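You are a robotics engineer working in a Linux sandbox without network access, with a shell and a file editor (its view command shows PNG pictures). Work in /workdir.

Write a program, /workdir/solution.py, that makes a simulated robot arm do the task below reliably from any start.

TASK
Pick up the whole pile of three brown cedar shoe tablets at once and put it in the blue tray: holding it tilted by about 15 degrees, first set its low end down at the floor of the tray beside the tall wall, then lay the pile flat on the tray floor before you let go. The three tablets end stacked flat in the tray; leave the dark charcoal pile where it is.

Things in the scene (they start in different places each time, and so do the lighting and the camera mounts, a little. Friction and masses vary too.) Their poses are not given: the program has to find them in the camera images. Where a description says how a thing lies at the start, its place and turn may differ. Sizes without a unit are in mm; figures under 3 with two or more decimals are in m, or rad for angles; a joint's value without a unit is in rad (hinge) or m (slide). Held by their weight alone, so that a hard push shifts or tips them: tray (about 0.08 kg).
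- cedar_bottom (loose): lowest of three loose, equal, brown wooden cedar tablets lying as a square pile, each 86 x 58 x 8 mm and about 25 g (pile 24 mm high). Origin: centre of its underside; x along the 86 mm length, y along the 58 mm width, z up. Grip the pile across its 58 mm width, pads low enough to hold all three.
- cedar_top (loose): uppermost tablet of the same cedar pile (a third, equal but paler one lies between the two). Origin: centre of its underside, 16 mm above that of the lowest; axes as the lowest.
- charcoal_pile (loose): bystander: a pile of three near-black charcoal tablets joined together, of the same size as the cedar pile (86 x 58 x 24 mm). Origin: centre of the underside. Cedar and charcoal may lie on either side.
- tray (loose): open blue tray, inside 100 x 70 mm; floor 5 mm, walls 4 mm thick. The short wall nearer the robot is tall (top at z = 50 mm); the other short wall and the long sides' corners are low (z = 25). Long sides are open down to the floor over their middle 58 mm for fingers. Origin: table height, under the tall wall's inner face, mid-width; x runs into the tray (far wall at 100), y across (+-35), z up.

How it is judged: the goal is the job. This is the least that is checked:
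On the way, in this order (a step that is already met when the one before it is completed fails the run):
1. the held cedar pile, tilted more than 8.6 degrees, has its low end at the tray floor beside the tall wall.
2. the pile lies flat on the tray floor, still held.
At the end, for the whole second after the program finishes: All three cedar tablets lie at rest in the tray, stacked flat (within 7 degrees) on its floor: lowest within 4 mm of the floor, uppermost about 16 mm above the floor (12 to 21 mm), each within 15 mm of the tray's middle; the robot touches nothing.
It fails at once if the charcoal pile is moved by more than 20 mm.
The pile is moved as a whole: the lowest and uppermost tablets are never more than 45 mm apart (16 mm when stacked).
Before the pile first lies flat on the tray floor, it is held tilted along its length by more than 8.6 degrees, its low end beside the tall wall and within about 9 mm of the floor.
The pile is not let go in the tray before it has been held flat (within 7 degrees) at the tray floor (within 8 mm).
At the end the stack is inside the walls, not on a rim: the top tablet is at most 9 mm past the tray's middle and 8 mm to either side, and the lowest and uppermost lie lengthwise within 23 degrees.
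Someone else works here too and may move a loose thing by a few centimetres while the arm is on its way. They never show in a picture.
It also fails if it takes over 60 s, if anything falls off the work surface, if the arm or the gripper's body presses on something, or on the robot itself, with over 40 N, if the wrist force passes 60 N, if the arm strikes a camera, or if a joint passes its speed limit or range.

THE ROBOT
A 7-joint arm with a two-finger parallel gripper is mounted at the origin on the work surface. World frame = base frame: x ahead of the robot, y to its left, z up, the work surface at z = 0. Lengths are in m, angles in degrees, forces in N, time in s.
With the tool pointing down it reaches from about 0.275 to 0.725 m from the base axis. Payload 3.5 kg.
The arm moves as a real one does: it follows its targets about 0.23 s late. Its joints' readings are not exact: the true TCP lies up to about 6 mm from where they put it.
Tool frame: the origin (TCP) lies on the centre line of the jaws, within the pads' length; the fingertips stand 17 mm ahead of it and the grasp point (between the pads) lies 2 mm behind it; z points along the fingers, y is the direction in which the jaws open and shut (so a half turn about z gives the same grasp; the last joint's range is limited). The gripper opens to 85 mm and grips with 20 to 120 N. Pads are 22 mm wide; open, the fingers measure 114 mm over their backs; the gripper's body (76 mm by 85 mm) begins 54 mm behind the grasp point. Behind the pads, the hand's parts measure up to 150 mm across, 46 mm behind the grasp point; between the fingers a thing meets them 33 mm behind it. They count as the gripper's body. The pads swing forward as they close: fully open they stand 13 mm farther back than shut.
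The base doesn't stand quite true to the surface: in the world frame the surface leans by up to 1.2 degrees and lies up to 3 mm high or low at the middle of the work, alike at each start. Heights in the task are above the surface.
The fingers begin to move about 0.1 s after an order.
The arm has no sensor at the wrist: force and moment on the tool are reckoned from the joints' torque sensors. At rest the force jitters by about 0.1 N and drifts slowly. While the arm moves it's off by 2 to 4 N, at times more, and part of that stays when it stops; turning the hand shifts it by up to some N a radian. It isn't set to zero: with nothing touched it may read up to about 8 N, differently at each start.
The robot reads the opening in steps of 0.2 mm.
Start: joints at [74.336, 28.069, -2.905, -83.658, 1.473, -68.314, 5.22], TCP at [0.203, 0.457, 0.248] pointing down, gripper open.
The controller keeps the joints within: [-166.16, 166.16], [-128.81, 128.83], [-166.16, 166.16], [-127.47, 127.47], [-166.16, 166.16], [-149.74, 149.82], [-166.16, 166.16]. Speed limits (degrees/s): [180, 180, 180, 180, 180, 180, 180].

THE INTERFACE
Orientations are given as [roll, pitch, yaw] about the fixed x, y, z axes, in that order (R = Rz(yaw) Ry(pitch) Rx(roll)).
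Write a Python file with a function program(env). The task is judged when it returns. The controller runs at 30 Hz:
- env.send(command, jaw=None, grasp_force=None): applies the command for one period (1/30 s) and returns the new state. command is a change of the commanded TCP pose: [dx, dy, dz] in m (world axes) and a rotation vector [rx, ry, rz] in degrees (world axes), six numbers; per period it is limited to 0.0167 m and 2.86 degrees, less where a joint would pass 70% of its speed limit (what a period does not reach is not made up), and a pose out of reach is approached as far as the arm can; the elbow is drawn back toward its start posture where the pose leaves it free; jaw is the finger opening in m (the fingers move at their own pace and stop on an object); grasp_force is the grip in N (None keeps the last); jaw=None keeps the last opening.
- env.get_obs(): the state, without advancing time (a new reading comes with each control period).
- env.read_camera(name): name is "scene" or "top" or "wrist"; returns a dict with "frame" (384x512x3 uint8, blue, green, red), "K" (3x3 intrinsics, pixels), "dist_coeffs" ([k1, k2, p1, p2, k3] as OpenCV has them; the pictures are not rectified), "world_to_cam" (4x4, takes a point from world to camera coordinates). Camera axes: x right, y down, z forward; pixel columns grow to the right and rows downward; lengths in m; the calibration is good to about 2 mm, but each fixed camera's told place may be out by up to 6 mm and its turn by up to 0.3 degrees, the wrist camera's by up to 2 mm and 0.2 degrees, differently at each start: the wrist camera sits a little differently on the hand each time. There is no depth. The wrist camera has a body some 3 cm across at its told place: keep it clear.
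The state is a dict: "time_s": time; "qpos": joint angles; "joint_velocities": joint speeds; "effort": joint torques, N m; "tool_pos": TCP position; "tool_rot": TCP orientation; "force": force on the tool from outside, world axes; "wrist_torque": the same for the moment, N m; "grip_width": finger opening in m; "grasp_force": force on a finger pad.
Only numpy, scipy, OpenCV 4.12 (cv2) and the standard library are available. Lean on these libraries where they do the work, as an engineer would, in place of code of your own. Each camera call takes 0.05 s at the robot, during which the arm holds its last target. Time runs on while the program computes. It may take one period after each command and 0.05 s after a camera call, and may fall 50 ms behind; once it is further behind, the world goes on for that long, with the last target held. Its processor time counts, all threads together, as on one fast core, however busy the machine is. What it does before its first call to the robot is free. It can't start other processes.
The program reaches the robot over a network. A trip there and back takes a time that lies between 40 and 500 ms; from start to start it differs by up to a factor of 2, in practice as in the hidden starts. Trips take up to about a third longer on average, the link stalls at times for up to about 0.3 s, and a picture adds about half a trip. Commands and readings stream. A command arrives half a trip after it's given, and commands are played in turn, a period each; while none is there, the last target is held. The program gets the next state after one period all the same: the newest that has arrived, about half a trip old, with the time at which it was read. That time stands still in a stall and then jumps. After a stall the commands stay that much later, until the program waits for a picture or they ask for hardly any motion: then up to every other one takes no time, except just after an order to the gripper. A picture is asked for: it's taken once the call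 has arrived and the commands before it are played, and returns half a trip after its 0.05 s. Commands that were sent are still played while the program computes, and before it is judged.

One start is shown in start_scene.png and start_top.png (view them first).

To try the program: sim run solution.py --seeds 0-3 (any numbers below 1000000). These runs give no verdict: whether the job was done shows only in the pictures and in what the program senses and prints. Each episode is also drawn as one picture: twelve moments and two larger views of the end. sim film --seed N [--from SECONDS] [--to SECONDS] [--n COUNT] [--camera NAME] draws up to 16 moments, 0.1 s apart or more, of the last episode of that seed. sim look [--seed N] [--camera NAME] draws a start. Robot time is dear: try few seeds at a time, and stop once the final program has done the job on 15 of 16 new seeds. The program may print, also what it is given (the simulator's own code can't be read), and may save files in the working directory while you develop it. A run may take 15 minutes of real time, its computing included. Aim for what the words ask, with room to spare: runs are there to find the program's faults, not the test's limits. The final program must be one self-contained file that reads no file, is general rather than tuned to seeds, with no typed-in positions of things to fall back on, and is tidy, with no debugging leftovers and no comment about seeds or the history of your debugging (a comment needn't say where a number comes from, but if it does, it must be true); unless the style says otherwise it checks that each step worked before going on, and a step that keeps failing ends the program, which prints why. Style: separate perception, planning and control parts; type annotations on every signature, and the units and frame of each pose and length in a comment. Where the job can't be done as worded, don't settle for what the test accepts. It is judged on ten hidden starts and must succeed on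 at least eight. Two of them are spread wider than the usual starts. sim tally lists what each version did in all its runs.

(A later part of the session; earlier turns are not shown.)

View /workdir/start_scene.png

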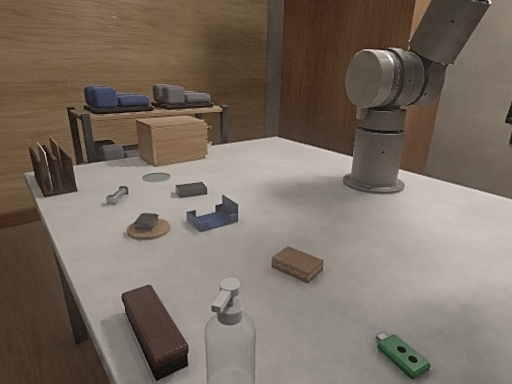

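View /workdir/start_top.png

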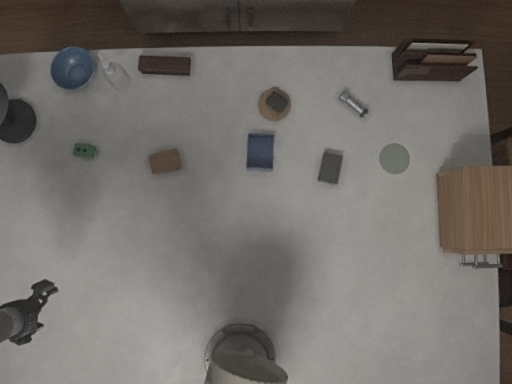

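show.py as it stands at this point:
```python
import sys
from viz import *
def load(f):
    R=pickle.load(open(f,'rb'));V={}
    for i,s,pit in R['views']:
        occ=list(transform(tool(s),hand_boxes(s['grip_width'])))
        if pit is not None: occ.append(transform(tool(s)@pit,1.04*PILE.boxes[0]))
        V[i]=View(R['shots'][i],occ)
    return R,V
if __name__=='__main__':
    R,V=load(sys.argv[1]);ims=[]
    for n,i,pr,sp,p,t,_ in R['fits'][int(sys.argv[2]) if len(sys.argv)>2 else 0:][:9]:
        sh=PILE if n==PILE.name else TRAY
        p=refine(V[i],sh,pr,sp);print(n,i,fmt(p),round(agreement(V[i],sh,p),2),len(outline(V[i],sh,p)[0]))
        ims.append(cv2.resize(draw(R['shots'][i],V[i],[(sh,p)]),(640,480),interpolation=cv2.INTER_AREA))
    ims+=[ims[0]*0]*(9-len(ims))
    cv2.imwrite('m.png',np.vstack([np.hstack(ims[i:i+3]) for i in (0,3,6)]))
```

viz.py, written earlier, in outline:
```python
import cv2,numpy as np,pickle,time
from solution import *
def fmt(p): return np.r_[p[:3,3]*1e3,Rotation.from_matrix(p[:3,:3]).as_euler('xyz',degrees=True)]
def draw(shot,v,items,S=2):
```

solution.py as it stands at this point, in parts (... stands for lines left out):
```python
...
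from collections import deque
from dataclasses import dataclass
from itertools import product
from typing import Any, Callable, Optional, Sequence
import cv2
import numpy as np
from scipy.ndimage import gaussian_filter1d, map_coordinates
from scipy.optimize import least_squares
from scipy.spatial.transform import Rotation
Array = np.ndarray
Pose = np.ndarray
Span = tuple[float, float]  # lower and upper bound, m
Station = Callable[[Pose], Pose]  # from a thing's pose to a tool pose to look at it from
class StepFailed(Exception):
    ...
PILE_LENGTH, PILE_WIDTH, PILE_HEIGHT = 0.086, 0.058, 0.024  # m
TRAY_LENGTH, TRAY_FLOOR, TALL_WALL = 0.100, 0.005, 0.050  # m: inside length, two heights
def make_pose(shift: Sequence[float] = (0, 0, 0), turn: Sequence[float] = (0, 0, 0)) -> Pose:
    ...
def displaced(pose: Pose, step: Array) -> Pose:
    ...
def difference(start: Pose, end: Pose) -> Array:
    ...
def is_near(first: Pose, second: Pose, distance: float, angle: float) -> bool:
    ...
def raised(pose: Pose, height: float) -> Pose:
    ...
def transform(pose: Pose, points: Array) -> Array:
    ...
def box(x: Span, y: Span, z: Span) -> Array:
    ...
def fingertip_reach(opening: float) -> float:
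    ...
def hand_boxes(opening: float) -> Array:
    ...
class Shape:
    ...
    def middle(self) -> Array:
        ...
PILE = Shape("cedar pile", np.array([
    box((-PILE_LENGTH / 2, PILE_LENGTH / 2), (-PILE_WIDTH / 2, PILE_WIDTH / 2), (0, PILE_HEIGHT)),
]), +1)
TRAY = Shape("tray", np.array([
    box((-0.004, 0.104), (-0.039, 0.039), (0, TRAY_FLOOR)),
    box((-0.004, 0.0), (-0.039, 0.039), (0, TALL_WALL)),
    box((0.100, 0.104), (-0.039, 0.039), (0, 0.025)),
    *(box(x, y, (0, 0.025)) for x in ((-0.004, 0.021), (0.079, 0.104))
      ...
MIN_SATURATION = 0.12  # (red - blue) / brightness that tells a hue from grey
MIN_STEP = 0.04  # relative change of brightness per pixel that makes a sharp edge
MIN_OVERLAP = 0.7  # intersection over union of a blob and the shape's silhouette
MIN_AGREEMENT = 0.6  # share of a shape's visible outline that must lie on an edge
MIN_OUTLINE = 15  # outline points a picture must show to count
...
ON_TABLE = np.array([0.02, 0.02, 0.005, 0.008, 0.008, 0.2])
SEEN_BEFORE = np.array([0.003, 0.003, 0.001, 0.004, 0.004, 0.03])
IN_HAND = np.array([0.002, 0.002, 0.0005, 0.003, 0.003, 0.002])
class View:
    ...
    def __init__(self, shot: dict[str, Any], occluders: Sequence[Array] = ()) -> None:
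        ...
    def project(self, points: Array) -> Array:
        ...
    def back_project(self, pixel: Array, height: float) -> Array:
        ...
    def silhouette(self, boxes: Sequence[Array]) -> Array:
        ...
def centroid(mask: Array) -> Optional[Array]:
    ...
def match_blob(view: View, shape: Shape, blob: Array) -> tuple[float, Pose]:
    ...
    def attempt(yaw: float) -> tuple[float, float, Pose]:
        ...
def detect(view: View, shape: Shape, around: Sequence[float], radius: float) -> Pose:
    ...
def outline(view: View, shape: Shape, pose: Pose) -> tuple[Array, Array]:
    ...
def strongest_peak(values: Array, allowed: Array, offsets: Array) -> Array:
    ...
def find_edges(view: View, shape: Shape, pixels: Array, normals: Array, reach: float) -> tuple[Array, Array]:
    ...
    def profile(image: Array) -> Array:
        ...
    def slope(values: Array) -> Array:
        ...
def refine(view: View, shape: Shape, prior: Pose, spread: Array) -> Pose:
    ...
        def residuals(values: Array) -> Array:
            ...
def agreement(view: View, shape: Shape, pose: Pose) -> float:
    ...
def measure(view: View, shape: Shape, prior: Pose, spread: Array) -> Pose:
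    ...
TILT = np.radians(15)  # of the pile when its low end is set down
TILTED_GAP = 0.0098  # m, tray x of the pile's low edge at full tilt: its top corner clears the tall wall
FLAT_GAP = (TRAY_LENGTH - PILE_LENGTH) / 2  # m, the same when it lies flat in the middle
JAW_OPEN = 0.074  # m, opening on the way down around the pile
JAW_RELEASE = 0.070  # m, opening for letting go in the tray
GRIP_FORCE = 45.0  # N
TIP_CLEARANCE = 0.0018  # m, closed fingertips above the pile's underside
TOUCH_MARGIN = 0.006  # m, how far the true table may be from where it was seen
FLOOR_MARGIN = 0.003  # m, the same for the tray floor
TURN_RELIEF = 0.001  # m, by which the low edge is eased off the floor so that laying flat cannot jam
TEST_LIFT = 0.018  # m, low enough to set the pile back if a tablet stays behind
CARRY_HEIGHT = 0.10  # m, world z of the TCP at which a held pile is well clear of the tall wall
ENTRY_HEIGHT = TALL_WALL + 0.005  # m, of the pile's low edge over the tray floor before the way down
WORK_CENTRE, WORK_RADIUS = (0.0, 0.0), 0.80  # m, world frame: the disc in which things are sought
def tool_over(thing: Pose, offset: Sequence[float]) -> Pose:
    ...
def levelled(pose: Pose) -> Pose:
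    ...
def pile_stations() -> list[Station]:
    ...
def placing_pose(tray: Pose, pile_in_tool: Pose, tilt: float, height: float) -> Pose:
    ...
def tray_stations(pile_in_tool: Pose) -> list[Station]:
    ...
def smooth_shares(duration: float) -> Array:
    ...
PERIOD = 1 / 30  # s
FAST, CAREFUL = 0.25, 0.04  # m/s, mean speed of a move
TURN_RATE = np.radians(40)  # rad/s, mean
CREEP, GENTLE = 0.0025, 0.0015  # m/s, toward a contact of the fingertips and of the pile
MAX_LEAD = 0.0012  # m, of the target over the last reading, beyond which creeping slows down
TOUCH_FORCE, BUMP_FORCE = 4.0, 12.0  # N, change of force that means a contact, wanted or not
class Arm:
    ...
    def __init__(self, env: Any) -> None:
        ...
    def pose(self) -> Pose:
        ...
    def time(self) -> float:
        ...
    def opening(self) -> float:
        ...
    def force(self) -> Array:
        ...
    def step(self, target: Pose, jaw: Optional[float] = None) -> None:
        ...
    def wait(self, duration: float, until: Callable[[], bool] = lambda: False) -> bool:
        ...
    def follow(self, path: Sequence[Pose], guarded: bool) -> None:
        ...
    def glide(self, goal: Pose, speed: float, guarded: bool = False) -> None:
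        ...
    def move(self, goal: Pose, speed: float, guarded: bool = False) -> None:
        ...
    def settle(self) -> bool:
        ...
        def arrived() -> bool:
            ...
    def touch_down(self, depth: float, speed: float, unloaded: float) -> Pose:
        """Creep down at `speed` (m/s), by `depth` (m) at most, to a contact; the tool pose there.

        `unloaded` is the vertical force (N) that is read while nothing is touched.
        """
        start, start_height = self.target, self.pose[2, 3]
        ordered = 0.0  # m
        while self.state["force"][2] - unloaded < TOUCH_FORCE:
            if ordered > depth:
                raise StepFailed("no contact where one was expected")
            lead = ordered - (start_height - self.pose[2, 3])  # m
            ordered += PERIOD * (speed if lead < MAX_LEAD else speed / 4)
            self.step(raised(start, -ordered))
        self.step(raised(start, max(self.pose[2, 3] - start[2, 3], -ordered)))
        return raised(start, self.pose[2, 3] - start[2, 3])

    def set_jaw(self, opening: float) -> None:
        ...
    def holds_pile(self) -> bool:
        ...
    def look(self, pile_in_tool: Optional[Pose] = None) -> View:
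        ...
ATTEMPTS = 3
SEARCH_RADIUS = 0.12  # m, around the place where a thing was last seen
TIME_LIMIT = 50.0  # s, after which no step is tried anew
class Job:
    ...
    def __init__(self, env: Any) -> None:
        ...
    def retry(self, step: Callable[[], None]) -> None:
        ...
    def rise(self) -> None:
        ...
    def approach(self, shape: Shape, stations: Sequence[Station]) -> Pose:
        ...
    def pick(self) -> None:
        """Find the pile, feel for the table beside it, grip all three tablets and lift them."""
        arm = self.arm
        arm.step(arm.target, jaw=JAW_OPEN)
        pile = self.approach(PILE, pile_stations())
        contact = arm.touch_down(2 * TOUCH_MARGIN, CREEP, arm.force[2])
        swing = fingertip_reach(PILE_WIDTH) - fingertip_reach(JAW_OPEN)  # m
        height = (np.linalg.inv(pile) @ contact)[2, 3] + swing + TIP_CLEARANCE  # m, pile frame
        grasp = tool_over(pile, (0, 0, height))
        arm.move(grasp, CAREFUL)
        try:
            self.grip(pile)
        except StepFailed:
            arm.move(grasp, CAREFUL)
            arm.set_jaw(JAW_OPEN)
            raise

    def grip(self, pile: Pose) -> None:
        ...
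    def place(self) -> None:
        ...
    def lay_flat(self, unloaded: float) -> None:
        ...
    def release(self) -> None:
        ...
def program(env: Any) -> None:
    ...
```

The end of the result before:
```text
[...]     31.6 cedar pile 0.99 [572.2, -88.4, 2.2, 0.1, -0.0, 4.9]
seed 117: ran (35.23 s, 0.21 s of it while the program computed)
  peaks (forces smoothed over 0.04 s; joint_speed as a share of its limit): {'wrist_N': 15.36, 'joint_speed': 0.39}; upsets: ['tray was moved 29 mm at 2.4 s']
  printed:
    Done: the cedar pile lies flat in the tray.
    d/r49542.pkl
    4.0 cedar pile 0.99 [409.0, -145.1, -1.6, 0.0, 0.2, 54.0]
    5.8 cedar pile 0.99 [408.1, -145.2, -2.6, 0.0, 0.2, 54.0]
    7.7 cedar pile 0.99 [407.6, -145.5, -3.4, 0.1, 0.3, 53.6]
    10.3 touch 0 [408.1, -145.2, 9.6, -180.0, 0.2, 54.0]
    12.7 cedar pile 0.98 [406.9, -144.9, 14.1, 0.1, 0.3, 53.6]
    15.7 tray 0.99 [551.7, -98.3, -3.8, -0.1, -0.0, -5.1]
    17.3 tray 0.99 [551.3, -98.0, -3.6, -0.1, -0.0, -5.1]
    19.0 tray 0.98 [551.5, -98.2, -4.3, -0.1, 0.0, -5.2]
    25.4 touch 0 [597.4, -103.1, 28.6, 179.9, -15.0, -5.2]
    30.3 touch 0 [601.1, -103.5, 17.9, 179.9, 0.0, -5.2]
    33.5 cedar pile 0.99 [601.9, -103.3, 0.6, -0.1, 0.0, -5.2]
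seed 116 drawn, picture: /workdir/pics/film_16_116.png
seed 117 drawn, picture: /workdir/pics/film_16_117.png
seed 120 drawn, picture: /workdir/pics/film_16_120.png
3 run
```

```bash
cd /workdir; mv d/r*.pkl old; cat > rel.txt <<'E'
_sj = Arm.set_jaw
def _s(self, w):
    if w == JAW_RELEASE: self.look()
    _sj(self, w)
    if w == JAW_RELEASE: self.wait(0.4); self.look()
Arm.set_jaw = _s
E
cat > inj.txt <<'E'
_n = dict(t=0, m=0)
_t2 = Arm.touch_down
def _t3(self, *a):
    c = _t2(self, *a); _n['t'] += 1
    return raised(c, 0.009) if _n['t'] == 1 else c   # first grip too high: lowest tablet stays behind
Arm.touch_down = _t3
E
cat > inj2.txt <<'E'
_m2 = measure; _k = dict(n=0)
def measure(view, shape, prior, spread):
    p = _m2(view, shape, prior, spread); _k['n'] += 1
    if _k['n'] in (1, 7): p = make_pose((0.004, 0.022, 0)) @ p   # as if moved after this look
    return p
E
cat solution.py rec.txt rel.txt inj2.txt > dev2.py; sim run dev2.py --seeds 120; cat solution.py rec.txt rel.txt inj.txt > dev3.py; sim run dev3.py --seeds 3
cat > drop.py <<'E'
from show import *
for f in sys.argv[1:]:
    R=pickle.load(open(f,'rb'));ims=[]
    for i,s,_ in R['views'][-3:-1]:
        v=View(R['shots'][i]);w=[]
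        for row in (200,215,320,335):
            L=gaussian_filter1d(v.brightness[row-3:row+4].mean(0),.8,order=1);C=gaussian_filter1d(np.maximum(v.chroma[row-3:row+4].mean(0),0),1,order=1);e=[]
            for a,b,sg in((140,230,1),(260,350,-1)):
                k=a+np.argmax(sg*C[a:b]);k=k-2+np.argmax(abs(L[k-2:k+3]));y=abs(L[k-1:k+2]);e.append(k+.5*(y[2]-y[0])/(2*y[1]-y[0]-y[2]))
            w.append(e[1]-e[0])
        print(f,fmt(tool(s)),'widths',np.array(w),s['force'][2].round(1));ims.append(cv2.resize(cv2.convertScaleAbs(R['shots'][i]['frame'][110:384,110:400],alpha=1.7),None,fx=3,fy=3))
    cv2.imwrite('m.png',np.hstack(ims))
E
python3 drop.py d/r*.pkl
```

View /workdir/m.png

```text
seed 120: ran (45.3 s, 0.33 s of it while the program computed)
  peaks (forces smoothed over 0.04 s; joint_speed as a share of its limit): {'wrist_N': 9.72, 'joint_speed': 0.33}
  printed:
    pick: the cedar pile is not where it was expected; trying again
    place: the tray is not where it was expected; trying again
    Done: the cedar pile lies flat in the tray.
    d/r20638.pkl
    3.4 cedar pile 0.99 [659.1, 287.4, -7.8, 0.0, 0.0, 103.1]
    5.5 cedar pile 0.0 [663.1, 309.4, -7.8, 0.0, 0.0, 103.1]
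    7.8 cedar pile 0.99 [658.8, 287.5, -7.4, -0.0, -0.0, 103.0]
    9.5 cedar pile 0.99 [658.8, 287.3, -6.7, 0.0, -0.0, 103.1]
    11.3 cedar pile 0.99 [658.7, 286.6, -6.5, 0.0, -0.0, 103.2]
    14.1 touch 0 [658.8, 287.3, 5.0, -180.0, -0.0, 103.1]
    16.6 cedar pile 0.98 [657.2, 285.7, 10.9, 0.1, -0.0, 103.2]
    20.5 tray 0.99 [521.4, -91.8, -3.3, 0.0, -0.1, 4.7]
    22.2 tray 0.99 [521.1, -92.1, -3.3, 0.0, -0.1, 4.9]
    23.9 tray 0.0 [525.1, -70.1, -3.3, 0.0, -0.1, 4.9]
    25.9 tray 0.99 [522.0, -91.7, -1.6, -0.0, -0.2, 4.9]
    27.5 tray 0.99 [520.7, -92.3, -2.8, -0.0, -0.1, 4.9]
    29.4 tray 0.98 [520.3, -92.7, -2.7, -0.0, -0.1, 5.0]
    34.9 touch 0 [567.2, -90.3, 30.0, 179.9, -15.1, 5.0]
    39.5 touch 0 [570.6, -90.0, 19.3, 179.9, -0.1, 5.0]
    43.6 cedar pile 0.99 [571.9, -88.6, 2.3, -0.0, -0.1, 4.6]
seed 120 drawn, picture: /workdir/pics/film_17_120.png
1 run
seed 3: ran (55.67 s, 0.28 s of it while the program computed)
  peaks (forces smoothed over 0.04 s; joint_speed as a share of its limit): {'wrist_N': 12.18, 'joint_speed': 0.26}; upsets: ['tray was moved 25 mm at 2.6 s']
  printed:
    pick: the cedar pile is not where it was expected; trying again
    Done: the cedar pile lies flat in the tray.
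    d/r89931.pkl
    5.2 cedar pile 0.99 [512.9, -203.4, -3.7, -0.0, 0.0, -90.9]
    6.9 cedar pile 0.99 [511.8, -203.7, -2.1, -0.0, 0.1, -91.1]
    8.8 cedar pile 0.99 [511.4, -203.5, -1.8, -0.0, 0.1, -91.1]
    17.6 touch 0 [511.8, -203.7, 8.1, 180.0, 0.1, -91.1]
    20.1 cedar pile 0.52 [511.4, -207.9, 15.6, -0.0, 0.1, -91.1]
    23.8 cedar pile 0.99 [513.4, -203.5, -3.4, -0.0, 0.0, -91.0]
    25.6 cedar pile 0.99 [512.5, -203.6, -2.5, -0.0, 0.0, -91.1]
    27.5 cedar pile 0.99 [512.0, -203.7, -1.8, -0.0, 0.0, -91.0]
    30.7 touch 0 [512.5, -203.6, 8.1, 180.0, 0.0, -91.1]
    33.1 cedar pile 0.98 [512.1, -203.5, 15.5, -0.1, 0.1, -91.0]
    36.9 tray 0.99 [493.5, -35.7, -2.5, 0.0, 0.0, 2.5]
    38.5 tray 0.99 [493.3, -35.9, -2.1, 0.0, 0.0, 2.4]
    40.1 tray 0.98 [492.9, -36.5, -2.0, 0.0, 0.0, 2.4]
    45.3 touch 0 [540.0, -34.7, 30.0, -179.9, -15.0, 2.5]
    49.8 touch 0 [543.0, -34.6, 19.5, -179.9, -0.0, 2.5]
    53.9 cedar pile 0.99 [544.7, -33.8, 4.1, 0.0, 0.0, 2.8]
seed 3 drawn, picture: /workdir/pics/film_18_3.png
1 run
d/r20638.pkl [570.66 -90.07  19.31 179.93  -0.13   4.97] widths [132.95 130.22 108.67 101.04] 2.9
d/r20638.pkl [570.64 -90.    19.28 179.93  -0.12   4.96] widths [131.59 128.94 113.31 111.65] -0.7
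d/r89931.pkl [ 543.07  -34.58   19.46 -179.91   -0.01    2.46] widths [134.46 131.58 113.76 105.05] 3.3
d/r89931.pkl [ 543.11  -34.57   19.48 -179.91   -0.02    2.47] widths [133.09 130.84 115.38 112.32] 0.3
```

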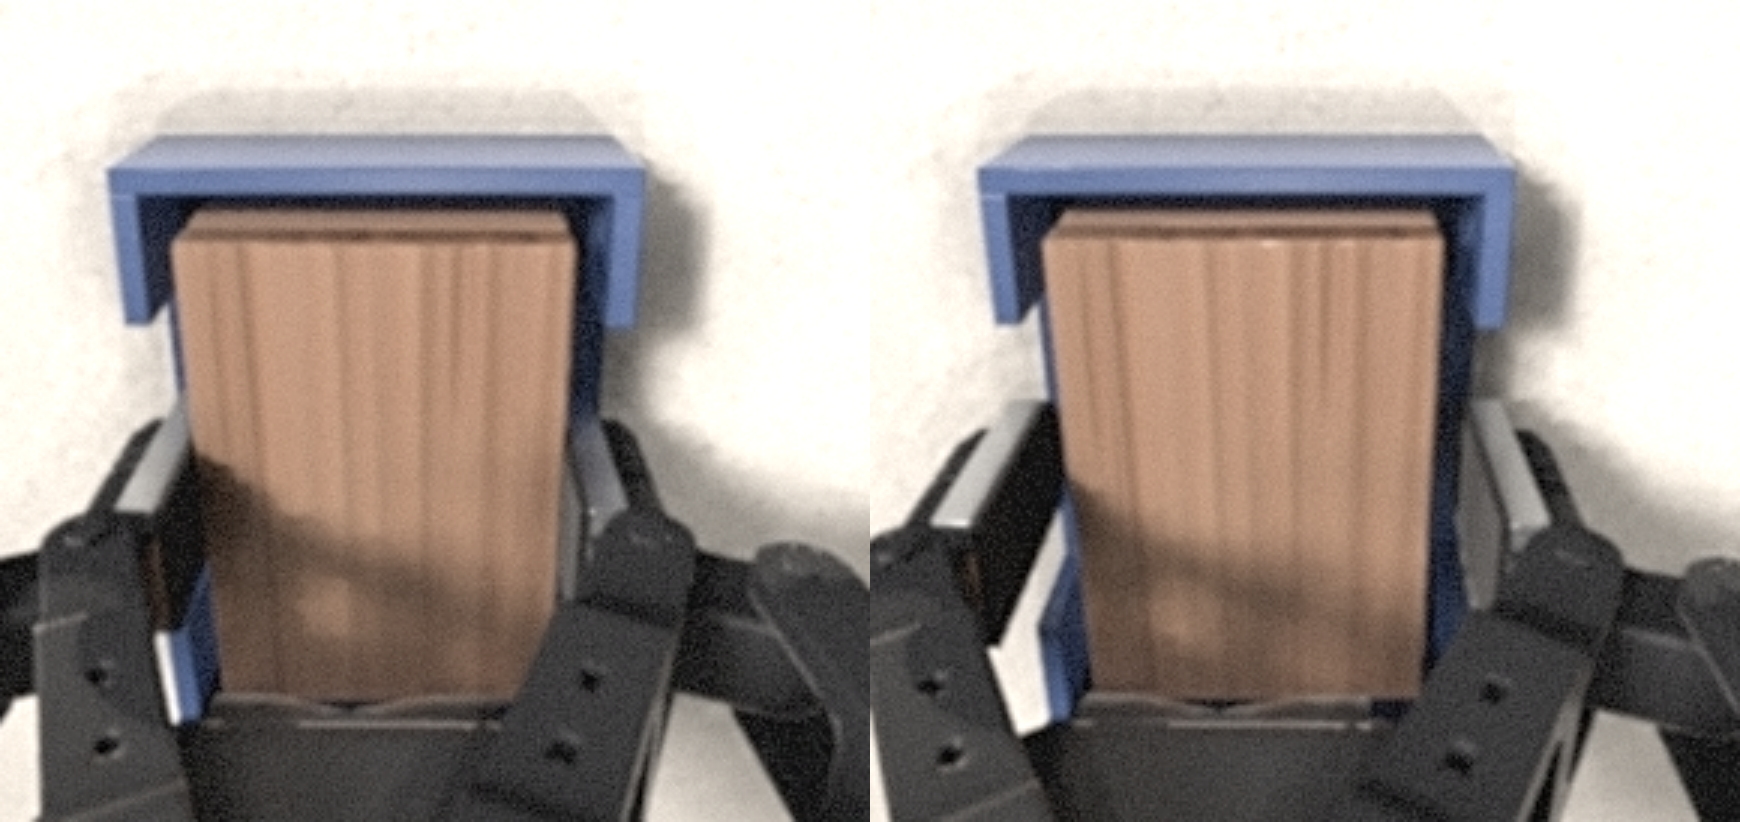

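```bash
cd /workdir; python3 -c "
from viz import *
R=pickle.load(open('d/r89931.pkl','rb'));z=np.cumsum([c[2] for c,s in R['log']])*1e3
k=[i for i,(c,s) in enumerate(R['log']) if s['time_s']>8.7][0];z=z-z[k]
for i,(c,s) in enumerate(R['log']):
  if i%6==0 and 8.3<s['time_s']<18: print(i,round(s['time_s'],2),round(z[i],2),fmt(tool(s))[:3],s['force'])
"
```

```text
228 8.37 0.0 [ 512.1  -203.62   27.26] [ 0.2  -3.19  1.04]
234 8.57 0.0 [ 511.86 -203.65   18.72] [ 0.13 -2.16 -0.42]
240 8.76 0.0 [ 511.89 -203.71   15.48] [-0.04 -1.46  0.06]
246 9.31 -0.42 [ 511.46 -203.61   13.9 ] [-0.31 -1.33  0.14]
252 9.51 -0.73 [ 511.83 -203.7    14.34] [-0.56 -1.49 -0.28]
258 9.71 -0.85 [ 511.83 -203.68   14.01] [-0.61 -1.6  -0.01]
264 9.91 -1.1 [ 511.86 -203.71   13.84] [-0.57 -1.58  0.02]
270 10.11 -1.23 [ 511.88 -203.71   13.67] [-0.48 -1.36 -0.  ]
276 10.31 -1.42 [ 511.87 -203.7    13.47] [-0.54 -1.72  0.08]
282 10.5 -1.6 [ 511.89 -203.71   13.34] [-0.77 -1.62  0.29]
288 10.69 -1.73 [ 511.87 -203.7    13.17] [-0.66 -1.6   0.04]
294 10.91 -1.92 [ 511.88 -203.7    12.98] [-0.64 -1.55  0.33]
300 11.08 -2.04 [ 511.88 -203.7    12.86] [-0.51 -1.49  0.18]
306 11.29 -2.23 [ 511.87 -203.7    12.67] [-0.71 -1.55  0.16]
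312 11.51 -2.35 [ 511.89 -203.71   12.55] [-0.77 -1.57 -0.09]
318 11.71 -2.54 [ 511.87 -203.7    12.38] [-0.91 -1.45  0.04]
324 11.91 -2.67 [ 511.88 -203.7    12.25] [-0.79 -1.54 -0.23]
330 12.11 -2.85 [ 511.87 -203.7    12.07] [-0.73 -1.51 -0.07]
336 12.3 -2.98 [ 511.88 -203.7    11.94] [-0.71 -1.56 -0.15]
342 12.51 -3.17 [ 511.88 -203.7    11.76] [-0.94 -1.49 -0.17]
348 12.71 -3.29 [ 511.88 -203.7    11.63] [-0.8  -1.62 -0.31]
354 12.91 -3.42 [ 511.88 -203.7    11.46] [-0.88 -1.4  -0.24]
360 13.11 -3.6 [ 511.88 -203.7    11.3 ] [-0.88 -1.46 -0.36]
366 13.3 -3.73 [ 511.88 -203.7    11.13] [-0.89 -1.38 -0.37]
372 13.5 -3.98 [ 511.88 -203.69   10.97] [-0.78 -1.37 -0.43]
378 13.71 -4.1 [ 511.88 -203.7    10.8 ] [-0.61 -1.27 -0.46]
384 13.91 -4.29 [ 511.9  -203.7    10.64] [-0.79 -1.19 -0.3 ]
390 14.11 -4.42 [ 511.89 -203.7    10.49] [-0.74 -1.02 -0.3 ]
396 14.31 -4.54 [ 511.91 -203.7    10.34] [-0.75 -0.99 -0.36]
402 14.51 -4.73 [ 511.91 -203.71   10.21] [-0.78 -0.96 -0.31]
408 14.71 -4.85 [ 511.93 -203.71   10.09] [-1.13 -0.89 -0.43]
414 14.91 -4.98 [ 511.96 -203.71    9.98] [-1.19 -0.99 -0.33]
420 15.11 -5.1 [ 511.97 -203.72    9.87] [-1.26 -1.15 -0.43]
426 15.31 -5.23 [ 511.99 -203.73    9.78] [-1.29 -1.1  -0.32]
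432 15.51 -5.35 [ 512.01 -203.73    9.68] [-1.05 -1.26 -0.39]
438 15.71 -5.48 [ 512.03 -203.74    9.6 ] [-0.86 -1.28 -0.27]
444 15.91 -5.6 [ 512.06 -203.74    9.52] [-0.69 -1.32 -0.14]
450 16.11 -5.73 [ 512.09 -203.75    9.45] [-0.79 -1.47 -0.13]
456 16.31 -5.85 [ 512.13 -203.77    9.37] [-0.74 -1.47  0.09]
462 16.51 -6.04 [ 511.87 -203.68    8.84] [-0.86 -1.85  0.24]
468 16.71 -6.23 [ 511.89 -203.7     8.72] [-1.02 -1.85  0.14]
474 16.91 -6.42 [ 511.88 -203.69    8.5 ] [-1.23 -1.71  0.2 ]
480 17.1 -6.54 [ 511.88 -203.7     8.35] [-1.14 -1.68  0.25]
486 17.31 -6.73 [ 511.89 -203.7     8.21] [-0.94 -1.25  1.11]
492 17.51 -6.85 [ 511.89 -203.72    8.16] [-1.4  -0.88  3.46]
498 17.71 -2.66 [ 511.89 -203.72    8.12] [-1.85 -0.06  6.76]
504 17.91 7.74 [ 511.89 -203.73    8.11] [-1.83  0.11  7.22]
```

```bash
cd /workdir; python3 - <<'E'
s=open('solution.py').read()
def rep(a,b):
    global s
    assert s.count(a)==1,(s.count(a),a); s=s.replace(a,b)
rep("start, start_height = self.target, self.pose[2, 3]","start = self.target\n        start_height = max(start[2, 3], self.pose[2, 3])  # m, world z")
rep("TOUCH_MARGIN = 0.006 ","TOUCH_MARGIN = 0.005 ")
rep("touch_down(2 * TOUCH_MARGIN,","touch_down(2.5 * TOUCH_MARGIN,")
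open('solution.py','w').write(s)
E
cat solution.py; awk 'length>110' solution.py
```

```text
"""Move the pile of cedar tablets into the blue tray: low end first, then flat.

Conventions: lengths in m, angles in rad, forces in N and times in s unless a
comment says otherwise. A Pose is a 4x4 transform (translation in m) from a
thing's own frame to the world (= robot base) frame, unless its name or comment
gives another parent frame.
    pile frame: centre of the underside, x along the length, z up
    tray frame: under the tall wall's inner face, x into the tray, z up
    tool frame: TCP, z along the fingers, y along the jaws, wrist camera at +x
"""
from collections import deque
from dataclasses import dataclass
from itertools import product
from typing import Any, Callable, Optional, Sequence

import cv2
import numpy as np
from scipy.ndimage import gaussian_filter1d, map_coordinates
from scipy.optimize import least_squares
from scipy.spatial.transform import Rotation

Array = np.ndarray
Pose = np.ndarray
Span = tuple[float, float]  # lower and upper bound, m
Station = Callable[[Pose], Pose]  # from a thing's pose to a tool pose to look at it from


class StepFailed(Exception):
    """A step did not have the effect it should have; the text says why."""


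# ------------------------------------------------------------------ geometry

PILE_LENGTH, PILE_WIDTH, PILE_HEIGHT = 0.086, 0.058, 0.024  # m
TRAY_LENGTH, TRAY_FLOOR, TALL_WALL = 0.100, 0.005, 0.050  # m: inside length, two heights


def make_pose(shift: Sequence[float] = (0, 0, 0), turn: Sequence[float] = (0, 0, 0)) -> Pose:
    """Pose from a translation (m) and a rotation vector (rad), both in the parent frame."""
    pose = np.eye(4)
    pose[:3, :3] = Rotation.from_rotvec(turn).as_matrix()
    pose[:3, 3] = shift
    return pose


def displaced(pose: Pose, step: Array) -> Pose:
    """`pose` shifted by step[:3] (m) and turned about its origin by step[3:] (rad), world axes."""
    result = make_pose(pose[:3, 3] + step[:3], step[3:])
    result[:3, :3] = result[:3, :3] @ pose[:3, :3]
    return result


def difference(start: Pose, end: Pose) -> Array:
    """The step (m and rad, world axes) that `displaced` needs to take `start` to `end`."""
    turn = Rotation.from_matrix(end[:3, :3] @ start[:3, :3].T).as_rotvec()
    return np.r_[end[:3, 3] - start[:3, 3], turn]


def is_near(first: Pose, second: Pose, distance: float, angle: float) -> bool:
    """Whether two poses agree within `distance` (m) and `angle` (rad)."""
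    step = difference(first, second)
    return bool(np.linalg.norm(step[:3]) < distance and np.linalg.norm(step[3:]) < angle)


def raised(pose: Pose, height: float) -> Pose:
    """`pose` shifted by `height` (m) along world z."""
    return make_pose((0, 0, height)) @ pose


def transform(pose: Pose, points: Array) -> Array:
    """Points (... x 3, m) taken from the frame of `pose` to its parent frame."""
    return points @ pose[:3, :3].T + pose[:3, 3]


def box(x: Span, y: Span, z: Span) -> Array:
    """The 8 corners (m) of an axis-aligned box."""
    return np.array(list(product(x, y, z)))


def fingertip_reach(opening: float) -> float:
    """Tool z (m) of the fingertips at a jaw opening (m): the pads swing on a link."""
    link, shut_sine, shut_reach = 0.057, -0.096, 0.020  # m, sine of the link's angle, m
    sine = shut_sine + opening / 2 / link
    return shut_reach - link * float(np.sqrt(1 - shut_sine**2) - np.sqrt(1 - sine**2))


def hand_boxes(opening: float) -> Array:
    """Boxes (m, tool frame) around what the wrist camera sees of the hand at an opening (m)."""
    tip, pad = fingertip_reach(opening), opening / 2
    boxes = [box((-0.019, 0.019), (-0.075, 0.075), (-0.100, -0.062))]
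    for side in (-1, 1):
        boxes.append(box((-0.013, 0.013), (side * (pad - 0.002), side * (pad + 0.016)),
                         (tip - 0.040, tip + 0.002)))
        boxes.append(box((-0.020, 0.020), (side * (pad - 0.010), side * (pad + 0.036)),
                         (-0.075, tip - 0.038)))
    return np.array(boxes)


@dataclass(frozen=True)
class Shape:
    """A thing to be found: a union of boxes of one hue."""
    name: str
    boxes: Array  # n x 8 x 3 corners, m, in the thing's frame
    redness: int  # +1 if redder than the grey table, -1 if bluer

    @property
    def middle(self) -> Array:
        """Centre (m, the thing's frame) of the first box, which spans the footprint."""
        return self.boxes[0].mean(axis=0)


PILE = Shape("cedar pile", np.array([
    box((-PILE_LENGTH / 2, PILE_LENGTH / 2), (-PILE_WIDTH / 2, PILE_WIDTH / 2), (0, PILE_HEIGHT)),
]), +1)
TRAY = Shape("tray", np.array([
    box((-0.004, 0.104), (-0.039, 0.039), (0, TRAY_FLOOR)),
    box((-0.004, 0.0), (-0.039, 0.039), (0, TALL_WALL)),
    box((0.100, 0.104), (-0.039, 0.039), (0, 0.025)),
    *(box(x, y, (0, 0.025)) for x in ((-0.004, 0.021), (0.079, 0.104))
      for y in ((-0.039, -0.035), (0.035, 0.039))),
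]), -1)


# ---------------------------------------------------------------- perception

MIN_SATURATION = 0.12  # (red - blue) / brightness that tells a hue from grey
MIN_STEP = 0.04  # relative change of brightness per pixel that makes a sharp edge
MIN_OVERLAP = 0.7  # intersection over union of a blob and the shape's silhouette
MIN_AGREEMENT = 0.6  # share of a shape's visible outline that must lie on an edge
MIN_OUTLINE = 15  # outline points a picture must show to count
# Spread (3 x m, 3 x rad; world axes) of a pose about its prior.
ON_TABLE = np.array([0.02, 0.02, 0.005, 0.008, 0.008, 0.2])
SEEN_BEFORE = np.array([0.003, 0.003, 0.001, 0.004, 0.004, 0.03])
IN_HAND = np.array([0.002, 0.002, 0.0005, 0.003, 0.003, 0.002])


class View:
    """One rectified picture, reduced to its red-blue contrast against the table."""

    def __init__(self, shot: dict[str, Any], occluders: Sequence[Array] = ()) -> None:
        """`occluders`: corners (m, world frame) of boxes that hide what is behind them."""
        self.intrinsics = np.asarray(shot["K"], float)
        self.world_to_cam: Pose = np.asarray(shot["world_to_cam"], float)
        frame = shot["frame"]
        maps = cv2.initUndistortRectifyMap(self.intrinsics, np.asarray(shot["dist_coeffs"]), None,
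                                           self.intrinsics, frame.shape[1::-1], cv2.CV_32FC1)
        image = cv2.remap(frame.astype(np.float32), *maps, cv2.INTER_LINEAR,
                          borderMode=cv2.BORDER_REPLICATE)
        samples = cv2.resize(image, (64, 48), interpolation=cv2.INTER_AREA).reshape(-1, 3)
        table = samples[samples.sum(1) >= np.percentile(samples.sum(1), 65)]
        white = np.median(table / table.mean(1, keepdims=True), axis=0)
        blue, green, red = cv2.split((image / white).astype(np.float32))
        self.chroma = red - blue  # zero on the table, lit or shaded
        self.brightness = 0.114 * blue + 0.587 * green + 0.299 * red
        self.saturation = cv2.GaussianBlur(self.chroma, (0, 0), 1.2) / (
            cv2.GaussianBlur(self.brightness, (0, 0), 1.2) + 10)
        self.clear = np.ones(self.chroma.shape, bool)
        self.clear = ~self.silhouette(occluders)

    def project(self, points: Array) -> Array:
        """Pixels of points (... x 3, m, world frame)."""
        rays = transform(self.world_to_cam, points) @ self.intrinsics.T
        return rays[..., :2] / np.maximum(rays[..., 2:], 1e-3)

    def back_project(self, pixel: Array, height: float) -> Array:
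        """The point (m, world frame) at world z = `height` (m) that a pixel shows."""
        camera = np.linalg.inv(self.world_to_cam)
        ray = camera[:3, :3] @ np.linalg.solve(self.intrinsics, np.r_[pixel, 1])
        return camera[:3, 3] + ray * (height - camera[2, 3]) / ray[2]

    def silhouette(self, boxes: Sequence[Array]) -> Array:
        """Mask of the clear pixels that boxes (corners in m, world frame) cover."""
        mask = np.zeros(self.clear.shape, np.uint8)
        for corners in boxes:
            hull = cv2.convexHull(np.round(self.project(corners) * 8).astype(np.int32))
            cv2.fillConvexPoly(mask, hull, 1, shift=3)
        return mask.view(bool) & self.clear


def centroid(mask: Array) -> Optional[Array]:
    """Mean pixel of a mask, None if it is empty."""
    moments = cv2.moments(mask.view(np.uint8), True)
    return np.array([moments["m10"], moments["m01"]]) / moments["m00"] if moments["m00"] else None


def match_blob(view: View, shape: Shape, blob: Array) -> tuple[float, Pose]:
    """Overlap and world pose of the shape, standing on the table, that best covers a blob.

    The shape's x axis is taken to point away from the robot: that is how the tray
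    stands, and the pile looks the same after a half turn.
    """
    middle = shape.middle  # m, shape frame
    spot = view.back_project(centroid(blob), middle[2])  # m, world frame
    area = np.count_nonzero(blob)

    def attempt(yaw: float) -> tuple[float, float, Pose]:
        """Overlap, yaw (rad) and world pose once the centroids are aligned."""
        pose = make_pose(spot, (0, 0, yaw)) @ make_pose(-middle)
        seen = centroid(view.silhouette(transform(pose, shape.boxes)))
        if seen is not None:
            pose[:3, 3] += spot - view.back_project(seen, middle[2])
        mask = view.silhouette(transform(pose, shape.boxes))
        shared = np.count_nonzero(mask & blob)
        return shared / (np.count_nonzero(mask) + area - shared), yaw, pose

    yaw = float(np.arctan2(spot[1], spot[0]))
    for offsets in (range(-84, 85, 14), range(-9, 10, 3)):  # degrees
        overlap, yaw, pose = max((attempt(yaw + np.radians(d)) for d in offsets),
                                 key=lambda result: result[0])
    return overlap, pose


def detect(view: View, shape: Shape, around: Sequence[float], radius: float) -> Pose:
    """Rough world pose of the shape, sought within `radius` (m) of `around` (world x, y in m)."""
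    mask = (shape.redness * view.saturation > MIN_SATURATION) & view.clear
    count, labels, stats, centres = cv2.connectedComponentsWithStats(mask.view(np.uint8))
    best_overlap, best = MIN_OVERLAP, None
    for label in range(1, count):
        spot = view.back_project(centres[label], 0.0)  # m, world frame
        area = stats[label, cv2.CC_STAT_AREA]
        if area < 100 or np.linalg.norm(spot[:2] - around) > radius:
            continue
        centred = shape.boxes + spot - shape.middle
        if not 0.4 < np.count_nonzero(view.silhouette(centred)) / area < 2.5:
            continue
        overlap, pose = match_blob(view, shape, labels == label)
        if overlap > best_overlap:
            best_overlap, best = overlap, pose
    if best is None:
        raise StepFailed(f"the {shape.name} is not to be seen")
    return best


def outline(view: View, shape: Shape, pose: Pose) -> tuple[Array, Array]:
    """Points (m, shape frame) along the shape's unhidden outline, and their outward pixel normals."""
    points, normals, hulls = [], [], []
    for corners in shape.boxes:
        pixels = view.project(transform(pose, corners))
        order = cv2.convexHull(pixels.astype(np.float32), returnPoints=False).ravel()
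        sides = np.roll(pixels[order], -1, axis=0) - pixels[order]
        lengths = np.linalg.norm(sides, axis=1)
        outward = np.c_[sides[:, 1], -sides[:, 0]] / lengths[:, None]
        hulls.append((outward, (outward * pixels[order]).sum(axis=1)))
        for start, end, length, normal in zip(order, np.roll(order, -1), lengths, outward):
            shares = np.arange(3.0, min(length, 1000) - 2.5, 3.0)[:, None] / length
            points.append(corners[start] + shares * (corners[end] - corners[start]))
            normals.append(np.tile(normal, (len(shares), 1)))
    points, normals = np.vstack(points), np.vstack(normals)
    pixels = view.project(transform(pose, points))
    keep = np.ones(len(points), bool)
    for gap, (outward, limits) in product((0.1, 3.0), hulls):  # gap in pixels
        keep &= ((pixels + gap * normals) @ outward.T > limits).any(axis=1)
    for gap in (-5.0, 0.0, 5.0):
        keep &= map_coordinates(view.clear.view(np.uint8), (pixels + gap * normals).T[::-1], order=0) > 0
    distinct = np.unique(np.round(pixels[keep] / 3), axis=0, return_index=True)[1]
    return points[keep][distinct], normals[keep][distinct]


def strongest_peak(values: Array, allowed: Array, offsets: Array) -> Array:
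    """Per row, the offset of the highest allowed local maximum; NaN if there is none."""
    peaks = allowed & (values > np.roll(values, 1, axis=1)) & (values >= np.roll(values, -1, axis=1))
    return np.where(peaks.any(axis=1), offsets[np.where(peaks, values, -np.inf).argmax(axis=1)], np.nan)


def find_edges(view: View, shape: Shape, pixels: Array, normals: Array, reach: float) -> tuple[Array, Array]:
    """How far out along each normal (pixels, about `reach` at most) the shape ends, and a weight.

    The hue tells the shape from its shadow but is blurred, so a step in brightness close
    to the end of the hue is preferred. The distance is NaN where no edge is found.
    """
    pitch, margin = 0.2, 15  # pixels per sample; samples looked at on either side of an edge
    offsets = np.arange(-reach - margin * pitch, reach + (margin + 0.5) * pitch, pitch)
    grid = pixels[:, None] + offsets[:, None] * normals[:, None]
    along = normals[:, None, ::-1] * (1, -1)

    def profile(image: Array) -> Array:
        """The image along each normal, averaged over a strip five pixels wide."""
        return np.mean([map_coordinates(image, (grid + k * along).T[::-1], order=1, mode="nearest").T
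                        for k in (-2, -1, 0, 1, 2)], axis=0)

    def slope(values: Array) -> Array:
        """Smoothed change per pixel along each normal."""
        return gaussian_filter1d(values, 0.7 / pitch, axis=1, order=1, mode="nearest") / pitch

    chroma = np.maximum(shape.redness * profile(view.chroma), 0)  # the opposite hue counts as grey
    hue_inside = np.roll(shape.redness * profile(view.saturation), margin, axis=1) > 0.7 * MIN_SATURATION
    hue_fades = np.roll(chroma, -margin, axis=1) < 0.4 * np.roll(chroma, margin, axis=1)
    by_hue = strongest_peak(-slope(chroma), hue_inside & hue_fades & (np.abs(offsets) <= reach), offsets)
    brightness = profile(view.brightness)
    step = np.abs(slope(brightness))
    close = np.abs(offsets - by_hue[:, None] - 0.5) < 1.6
    by_brightness = strongest_peak(step, close & (step > MIN_STEP * (brightness + 10)), offsets)
    sharp = np.isfinite(by_brightness)
    return np.where(sharp, by_brightness, by_hue), np.where(sharp, 1.0, 0.3)


def refine(view: View, shape: Shape, prior: Pose, spread: Array) -> Pose:
    """World pose near `prior` that lays the shape's outline on the picture's edges."""
    departure = np.zeros(6)  # from `prior`, in units of `spread`
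    for reach in (8.0, 4.0, 3.0):  # pixels
        pose = displaced(prior, departure * spread)
        points, normals = outline(view, shape, pose)
        if len(points) < MIN_OUTLINE:
            break
        pixels = view.project(transform(pose, points))
< truncated lines 306-349 >
...LOOR_MARGIN = 0.003  # m, the same for the tray floor
TURN_RELIEF = 0.001  # m, by which the low edge is eased off the floor so that laying flat cannot jam
TEST_LIFT = 0.018  # m, low enough to set the pile back if a tablet stays behind
CARRY_HEIGHT = 0.10  # m, world z of the TCP at which a held pile is well clear of the tall wall
ENTRY_HEIGHT = TALL_WALL + 0.005  # m, of the pile's low edge over the tray floor before the way down
WORK_CENTRE, WORK_RADIUS = (0.0, 0.0), 0.80  # m, world frame: the disc in which things are sought


def tool_over(thing: Pose, offset: Sequence[float]) -> Pose:
    """Tool pose at `offset` (m, the thing's frame), pointing down, its x along the thing's x."""
    return thing @ make_pose(offset, (np.pi, 0, 0))


def levelled(pose: Pose) -> Pose:
    """The upright pose with the same origin and heading."""
    return make_pose(pose[:3, 3], (0, 0, np.arctan2(pose[1, 0], pose[0, 0])))


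def pile_stations() -> list[Station]:
    """Tool poses, as functions of the pile's pose, to look from; the last straddles the pile."""
    straddle = fingertip_reach(JAW_OPEN) + TOUCH_MARGIN  # m, TCP above the table
    return [lambda pile: tool_over(levelled(pile), (-0.05, 0, 0.15)),
            lambda pile: tool_over(pile, (0, 0, 0.065)),
            lambda pile: tool_over(pile, (0, 0, straddle))]


def placing_pose(tray: Pose, pile_in_tool: Pose, tilt: float, height: float) -> Pose:
    """Tool pose that holds the pile at `tilt` (rad), its low edge `height` (m) over the tray floor."""
    gap = FLAT_GAP + (TILTED_GAP - FLAT_GAP) * tilt / TILT  # m
    pile = (tray @ make_pose((gap, 0, TRAY_FLOOR + height), (0, -tilt, 0))
            @ make_pose((PILE_LENGTH / 2, 0, 0)))
    return pile @ np.linalg.inv(pile_in_tool)


def tray_stations(pile_in_tool: Pose) -> list[Station]:
    """Tool poses, as functions of the tray's pose, from which it is seen past the held pile.

    The last is a little short of where the way down starts.
    """
    return [lambda tray: tool_over(levelled(tray), (-0.030, 0, 0.21)),
            lambda tray: tool_over(levelled(tray), (-0.032, 0, 0.14)),
            lambda tray: placing_pose(tray @ make_pose((-0.012, 0, 0)), pile_in_tool, TILT, ENTRY_HEIGHT)]


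def smooth_shares(duration: float) -> Array:
    """Progress from 0 to 1, one value per period, of a smooth move lasting `duration` (s)."""
    phase = np.linspace(0, 1, max(int(np.ceil(duration / PERIOD)), 1) + 1)[1:]
    return (1 - np.cos(np.pi * phase)) / 2


# ------------------------------------------------------------------- control

PERIOD = 1 / 30  # s
FAST, CAREFUL = 0.25, 0.04  # m/s, mean speed of a move
TURN_RATE = np.radians(40)  # rad/s, mean
CREEP, GENTLE = 0.0025, 0.0015  # m/s, toward a contact of the fingertips and of the pile
MAX_LEAD = 0.0012  # m, of the target over the last reading, beyond which creeping slows down
TOUCH_FORCE, BUMP_FORCE = 4.0, 12.0  # N, change of force that means a contact, wanted or not


class Arm:
    """The robot, with a record of the tool pose last commanded (world frame)."""

    def __init__(self, env: Any) -> None:
        self.env = env
        self.state: dict[str, Any] = env.get_obs()
        self.target: Pose = self.pose
        self.forces: deque[Array] = deque([np.asarray(self.state["force"])], maxlen=5)

    @property
    def pose(self) -> Pose:
        """The tool pose last read."""
        turn = Rotation.from_euler("xyz", self.state["tool_rot"], degrees=True)
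        return make_pose(self.state["tool_pos"], turn.as_rotvec())

    @property
    def time(self) -> float:
        """When the last reading was taken (s)."""
        return float(self.state["time_s"])

    @property
    def opening(self) -> float:
        """The jaw opening last read (m)."""
        return float(self.state["grip_width"])

    @property
    def force(self) -> Array:
        """Force on the tool (N, world axes), smoothed; it includes an unknown offset."""
        return np.mean(self.forces, axis=0)

    def step(self, target: Pose, jaw: Optional[float] = None) -> None:
        """Command a tool pose, and perhaps an opening (m), for one period."""
        change = difference(self.target, target)
        self.state = self.env.send(np.r_[change[:3], np.degrees(change[3:])].tolist(),
                                   jaw=jaw, grasp_force=GRIP_FORCE)
        self.target = target
        self.forces.append(np.asarray(self.state["force"]))

    def wait(self, duration: float, until: Callable[[], bool] = lambda: False) -> bool:
        """Hold the target until a condition holds (True) or for `duration` (s) of readings."""
        end = self.time + duration
        while not until():
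            if self.time >= end:
                return False
            self.step(self.target)
        return True

    def follow(self, path: Sequence[Pose], guarded: bool) -> None:
        """Play tool poses, one per period; if `guarded`, back off and fail on a bump."""
        unloaded = self.force
        for target in path:
            self.step(target)
            if guarded and np.linalg.norm(self.state["force"] - unloaded) > BUMP_FORCE:
                self.glide(raised(self.pose, 0.005), FAST)
                raise StepFailed("the hand or the pile bumped into something")

    def glide(self, goal: Pose, speed: float, guarded: bool = False) -> None:
        """Command a straight move to a tool pose at a mean `speed` (m/s), without waiting for it."""
        start, change = self.target, difference(self.target, goal)
        distance, angle = np.linalg.norm(change[:3]), np.linalg.norm(change[3:])
        duration = max(distance / speed, angle / TURN_RATE, 2.5 * np.sqrt(distance), 1.5 * np.sqrt(angle))
        self.follow([displaced(start, share * change) for share in smooth_shares(duration)], guarded)

    def move(self, goal: Pose, speed: float, guarded: bool = False) -> None:
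        """Move straight to a tool pose and come to rest there, making up for what was cut short."""
        for _ in range(3):
            self.glide(goal, speed, guarded)
            if self.settle():
                return
        raise StepFailed("the arm does not reach its goal")

    def settle(self) -> bool:
        """Wait until the tool is at its target (True), or adopt the pose where it stops short (False)."""
        def arrived() -> bool:
            """Whether the reading matches the target."""
            return is_near(self.pose, self.target, 0.0008, 0.003)

        self.wait(0.8, arrived)
        while not arrived():
            before = self.pose
            if not self.wait(0.3, arrived) and is_near(self.pose, before, 0.0005, 0.002):
                self.target = self.pose
                return False
        return True

    def touch_down(self, depth: float, speed: float, unloaded: float) -> Pose:
        """Creep down at `speed` (m/s), by `depth` (m) at most, to a contact; the tool pose there.

        `unloaded` is the vertical force (N) that is read while nothing is touched.
        """
        start = self.target
        start_height = max(start[2, 3], self.pose[2, 3])  # m, world z
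        ordered = 0.0  # m
        while self.state["force"][2] - unloaded < TOUCH_FORCE:
            if ordered > depth:
                raise StepFailed("no contact where one was expected")
            lead = ordered - (start_height - self.pose[2, 3])  # m
            ordered += PERIOD * (speed if lead < MAX_LEAD else speed / 4)
            self.step(raised(start, -ordered))
        self.step(raised(start, max(self.pose[2, 3] - start[2, 3], -ordered)))
        return raised(start, self.pose[2, 3] - start[2, 3])

    def set_jaw(self, opening: float) -> None:
        """Open the fingers to `opening` (m) and check that they get there."""
        self.step(self.target, jaw=opening)
        if not self.wait(2.0, lambda: abs(self.opening - opening) < 0.001):
            raise StepFailed("the fingers do not open")

    def holds_pile(self) -> bool:
        """Whether the fingers press on something as wide as the pile."""
        return abs(self.opening - PILE_WIDTH) < 0.003 and self.state["grasp_force"] > 0.5 * GRIP_FORCE

    def look(self, pile_in_tool: Optional[Pose] = None) -> View:
        """A wrist picture, with the hand and a held pile (its pose in the tool frame) masked out."""
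        shot = self.env.read_camera("wrist")
        self.state = self.env.get_obs()
        occluders = list(transform(self.pose, hand_boxes(self.opening)))
        if pile_in_tool is not None:
            occluders.append(transform(self.pose @ pile_in_tool, 1.04 * PILE.boxes[0]))
        return View(shot, occluders)


# ---------------------------------------------------------------------- task

ATTEMPTS = 3
SEARCH_RADIUS = 0.12  # m, around the place where a thing was last seen
TIME_LIMIT = 50.0  # s, after which no step is tried anew


class Job:
    """The steps of the task, and the latest world poses of the pile and the tray."""

    def __init__(self, env: Any) -> None:
        self.arm = Arm(env)
        overview = View(env.read_camera("top"))
        self.seen: dict[str, Pose] = {
            shape.name: detect(overview, shape, WORK_CENTRE, WORK_RADIUS) for shape in (PILE, TRAY)}
        self.pile_in_tool: Optional[Pose] = None  # tool frame; None while the hand is empty

    def retry(self, step: Callable[[], None]) -> None:
        """Run a step; after a failure rise clear of everything and try it again."""
        for attempt in range(1, ATTEMPTS + 1):
            try:
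                return step()
            except StepFailed as failure:
                if attempt == ATTEMPTS or self.arm.time > TIME_LIMIT:
                    raise StepFailed(f"{step.__name__} failed {attempt} time(s): {failure}") from failure
                print(f"{step.__name__}: {failure}; trying again")
                self.rise()

    def rise(self) -> None:
        """Lift the hand straight up to carrying height."""
        self.arm.glide(raised(self.arm.target, max(CARRY_HEIGHT - self.arm.target[2, 3], 0)), FAST)

    def approach(self, shape: Shape, stations: Sequence[Station]) -> Pose:
        """Find the shape anew from the first station, then refine its world pose from the others.

        Fails if it is moved on the way.
        """
        arm, name = self.arm, shape.name
        arm.glide(stations[0](self.seen[name]), FAST)
        arm.settle()
        view = arm.look(self.pile_in_tool)
        self.seen[name] = detect(view, shape, transform(self.seen[name], shape.middle)[:2], SEARCH_RADIUS)
        self.seen[name] = measure(view, shape, self.seen[name], ON_TABLE)
        for station in stations[1:]:
            goal = station(self.seen[name])
            low = goal[2, 3] < TALL_WALL
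            arm.move(goal, CAREFUL if low else FAST, guarded=low)
            self.seen[name] = measure(arm.look(self.pile_in_tool), shape, self.seen[name], SEEN_BEFORE)
        return self.seen[name]

    def pick(self) -> None:
        """Find the pile, feel for the table beside it, grip all three tablets and lift them."""
        arm = self.arm
        arm.step(arm.target, jaw=JAW_OPEN)
        pile = self.approach(PILE, pile_stations())
        contact = arm.touch_down(2.5 * TOUCH_MARGIN, CREEP, arm.force[2])
        swing = fingertip_reach(PILE_WIDTH) - fingertip_reach(JAW_OPEN)  # m
        height = (np.linalg.inv(pile) @ contact)[2, 3] + swing + TIP_CLEARANCE  # m, pile frame
        grasp = tool_over(pile, (0, 0, height))
        arm.move(grasp, CAREFUL)
        try:
            self.grip(pile)
        except StepFailed:
            arm.move(grasp, CAREFUL)
            arm.set_jaw(JAW_OPEN)
            raise

    def grip(self, pile: Pose) -> None:
        """Close on the pile (world pose), lift it a little and measure how it sits in the hand."""
        arm = self.arm
        arm.step(arm.target, jaw=0.0)
        if not arm.wait(2.0, arm.holds_pile):
            raise StepFailed("the fingers did not close on the pile")
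        arm.wait(0.2)
        expected = np.linalg.inv(arm.pose) @ pile  # tool frame
        arm.move(raised(arm.target, TEST_LIFT), CAREFUL)
        held = measure(arm.look(), PILE, arm.pose @ expected, IN_HAND)
        held_in_tool = np.linalg.inv(arm.pose) @ held
        slip = np.linalg.norm(difference(expected, held_in_tool)[[0, 2]])  # m, along the pads
        if not arm.holds_pile() or slip > 0.0025:
            raise StepFailed("the whole pile did not come up with the hand")
        self.pile_in_tool = held_in_tool

    def place(self) -> None:
        """Find the tray, set the tilted pile's low end on its floor, then lay the pile flat."""
        arm = self.arm
        tray = self.approach(TRAY, tray_stations(self.pile_in_tool))
        if not arm.holds_pile():
            raise StepFailed("the pile is no longer held")
        arm.glide(placing_pose(tray, self.pile_in_tool, TILT, ENTRY_HEIGHT), CAREFUL)
        above_floor = placing_pose(tray, self.pile_in_tool, TILT, FLOOR_MARGIN)
        arm.move(above_floor, CAREFUL, guarded=True)
        unloaded = arm.force[2]  # N
        contact = arm.touch_down(3 * FLOOR_MARGIN, GENTLE, unloaded)
        arm.wait(0.5)
        self.seen[TRAY.name] = raised(tray, FLOOR_MARGIN + contact[2, 3] - above_floor[2, 3])
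        self.lay_flat(unloaded)

    def lay_flat(self, unloaded: float) -> None:
        """Turn the pile about its low edge and seat it; `unloaded` (N) as for `Arm.touch_down`."""
        arm, tray = self.arm, self.seen[TRAY.name]
        arm.follow([placing_pose(tray, self.pile_in_tool, (1 - share) * TILT, share * TURN_RELIEF)
                    for share in smooth_shares(2.0)], guarded=True)
        arm.wait(0.8)
        arm.touch_down(2 * FLOOR_MARGIN, GENTLE, unloaded)
        arm.wait(0.7)
        if not (arm.holds_pile()
                and is_near(arm.pose, placing_pose(tray, self.pile_in_tool, 0, 0), 0.003, 0.03)):
            raise StepFailed("the pile is not held flat on the tray floor")

    def release(self) -> None:
        """Let go, withdraw, and check in a picture that the pile lies in the tray."""
        arm, tray = self.arm, self.seen[TRAY.name]
        expected = arm.pose @ self.pile_in_tool
        arm.set_jaw(JAW_RELEASE)
        self.pile_in_tool = None
        arm.glide(raised(arm.target, 0.06), 2 * CAREFUL)
        arm.move(tool_over(tray, (-0.02, 0, 0.13)), FAST)
        pile = measure(arm.look(), PILE, expected, SEEN_BEFORE)
        if not is_near(pile, tray @ make_pose((TRAY_LENGTH / 2, 0, TRAY_FLOOR)), 0.008, 0.1):
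            raise StepFailed("the pile does not lie flat in the middle of the tray")


def program(env: Any) -> None:
    """Do the task, or print why it could not be done."""
    try:
        job = Job(env)
        job.retry(job.pick)
        job.rise()
        job.retry(job.place)
        job.release()
    except StepFailed as failure:
        print(f"Stopped: {failure}")
    else:
        print("Done: the cedar pile lies flat in the tray.")
```

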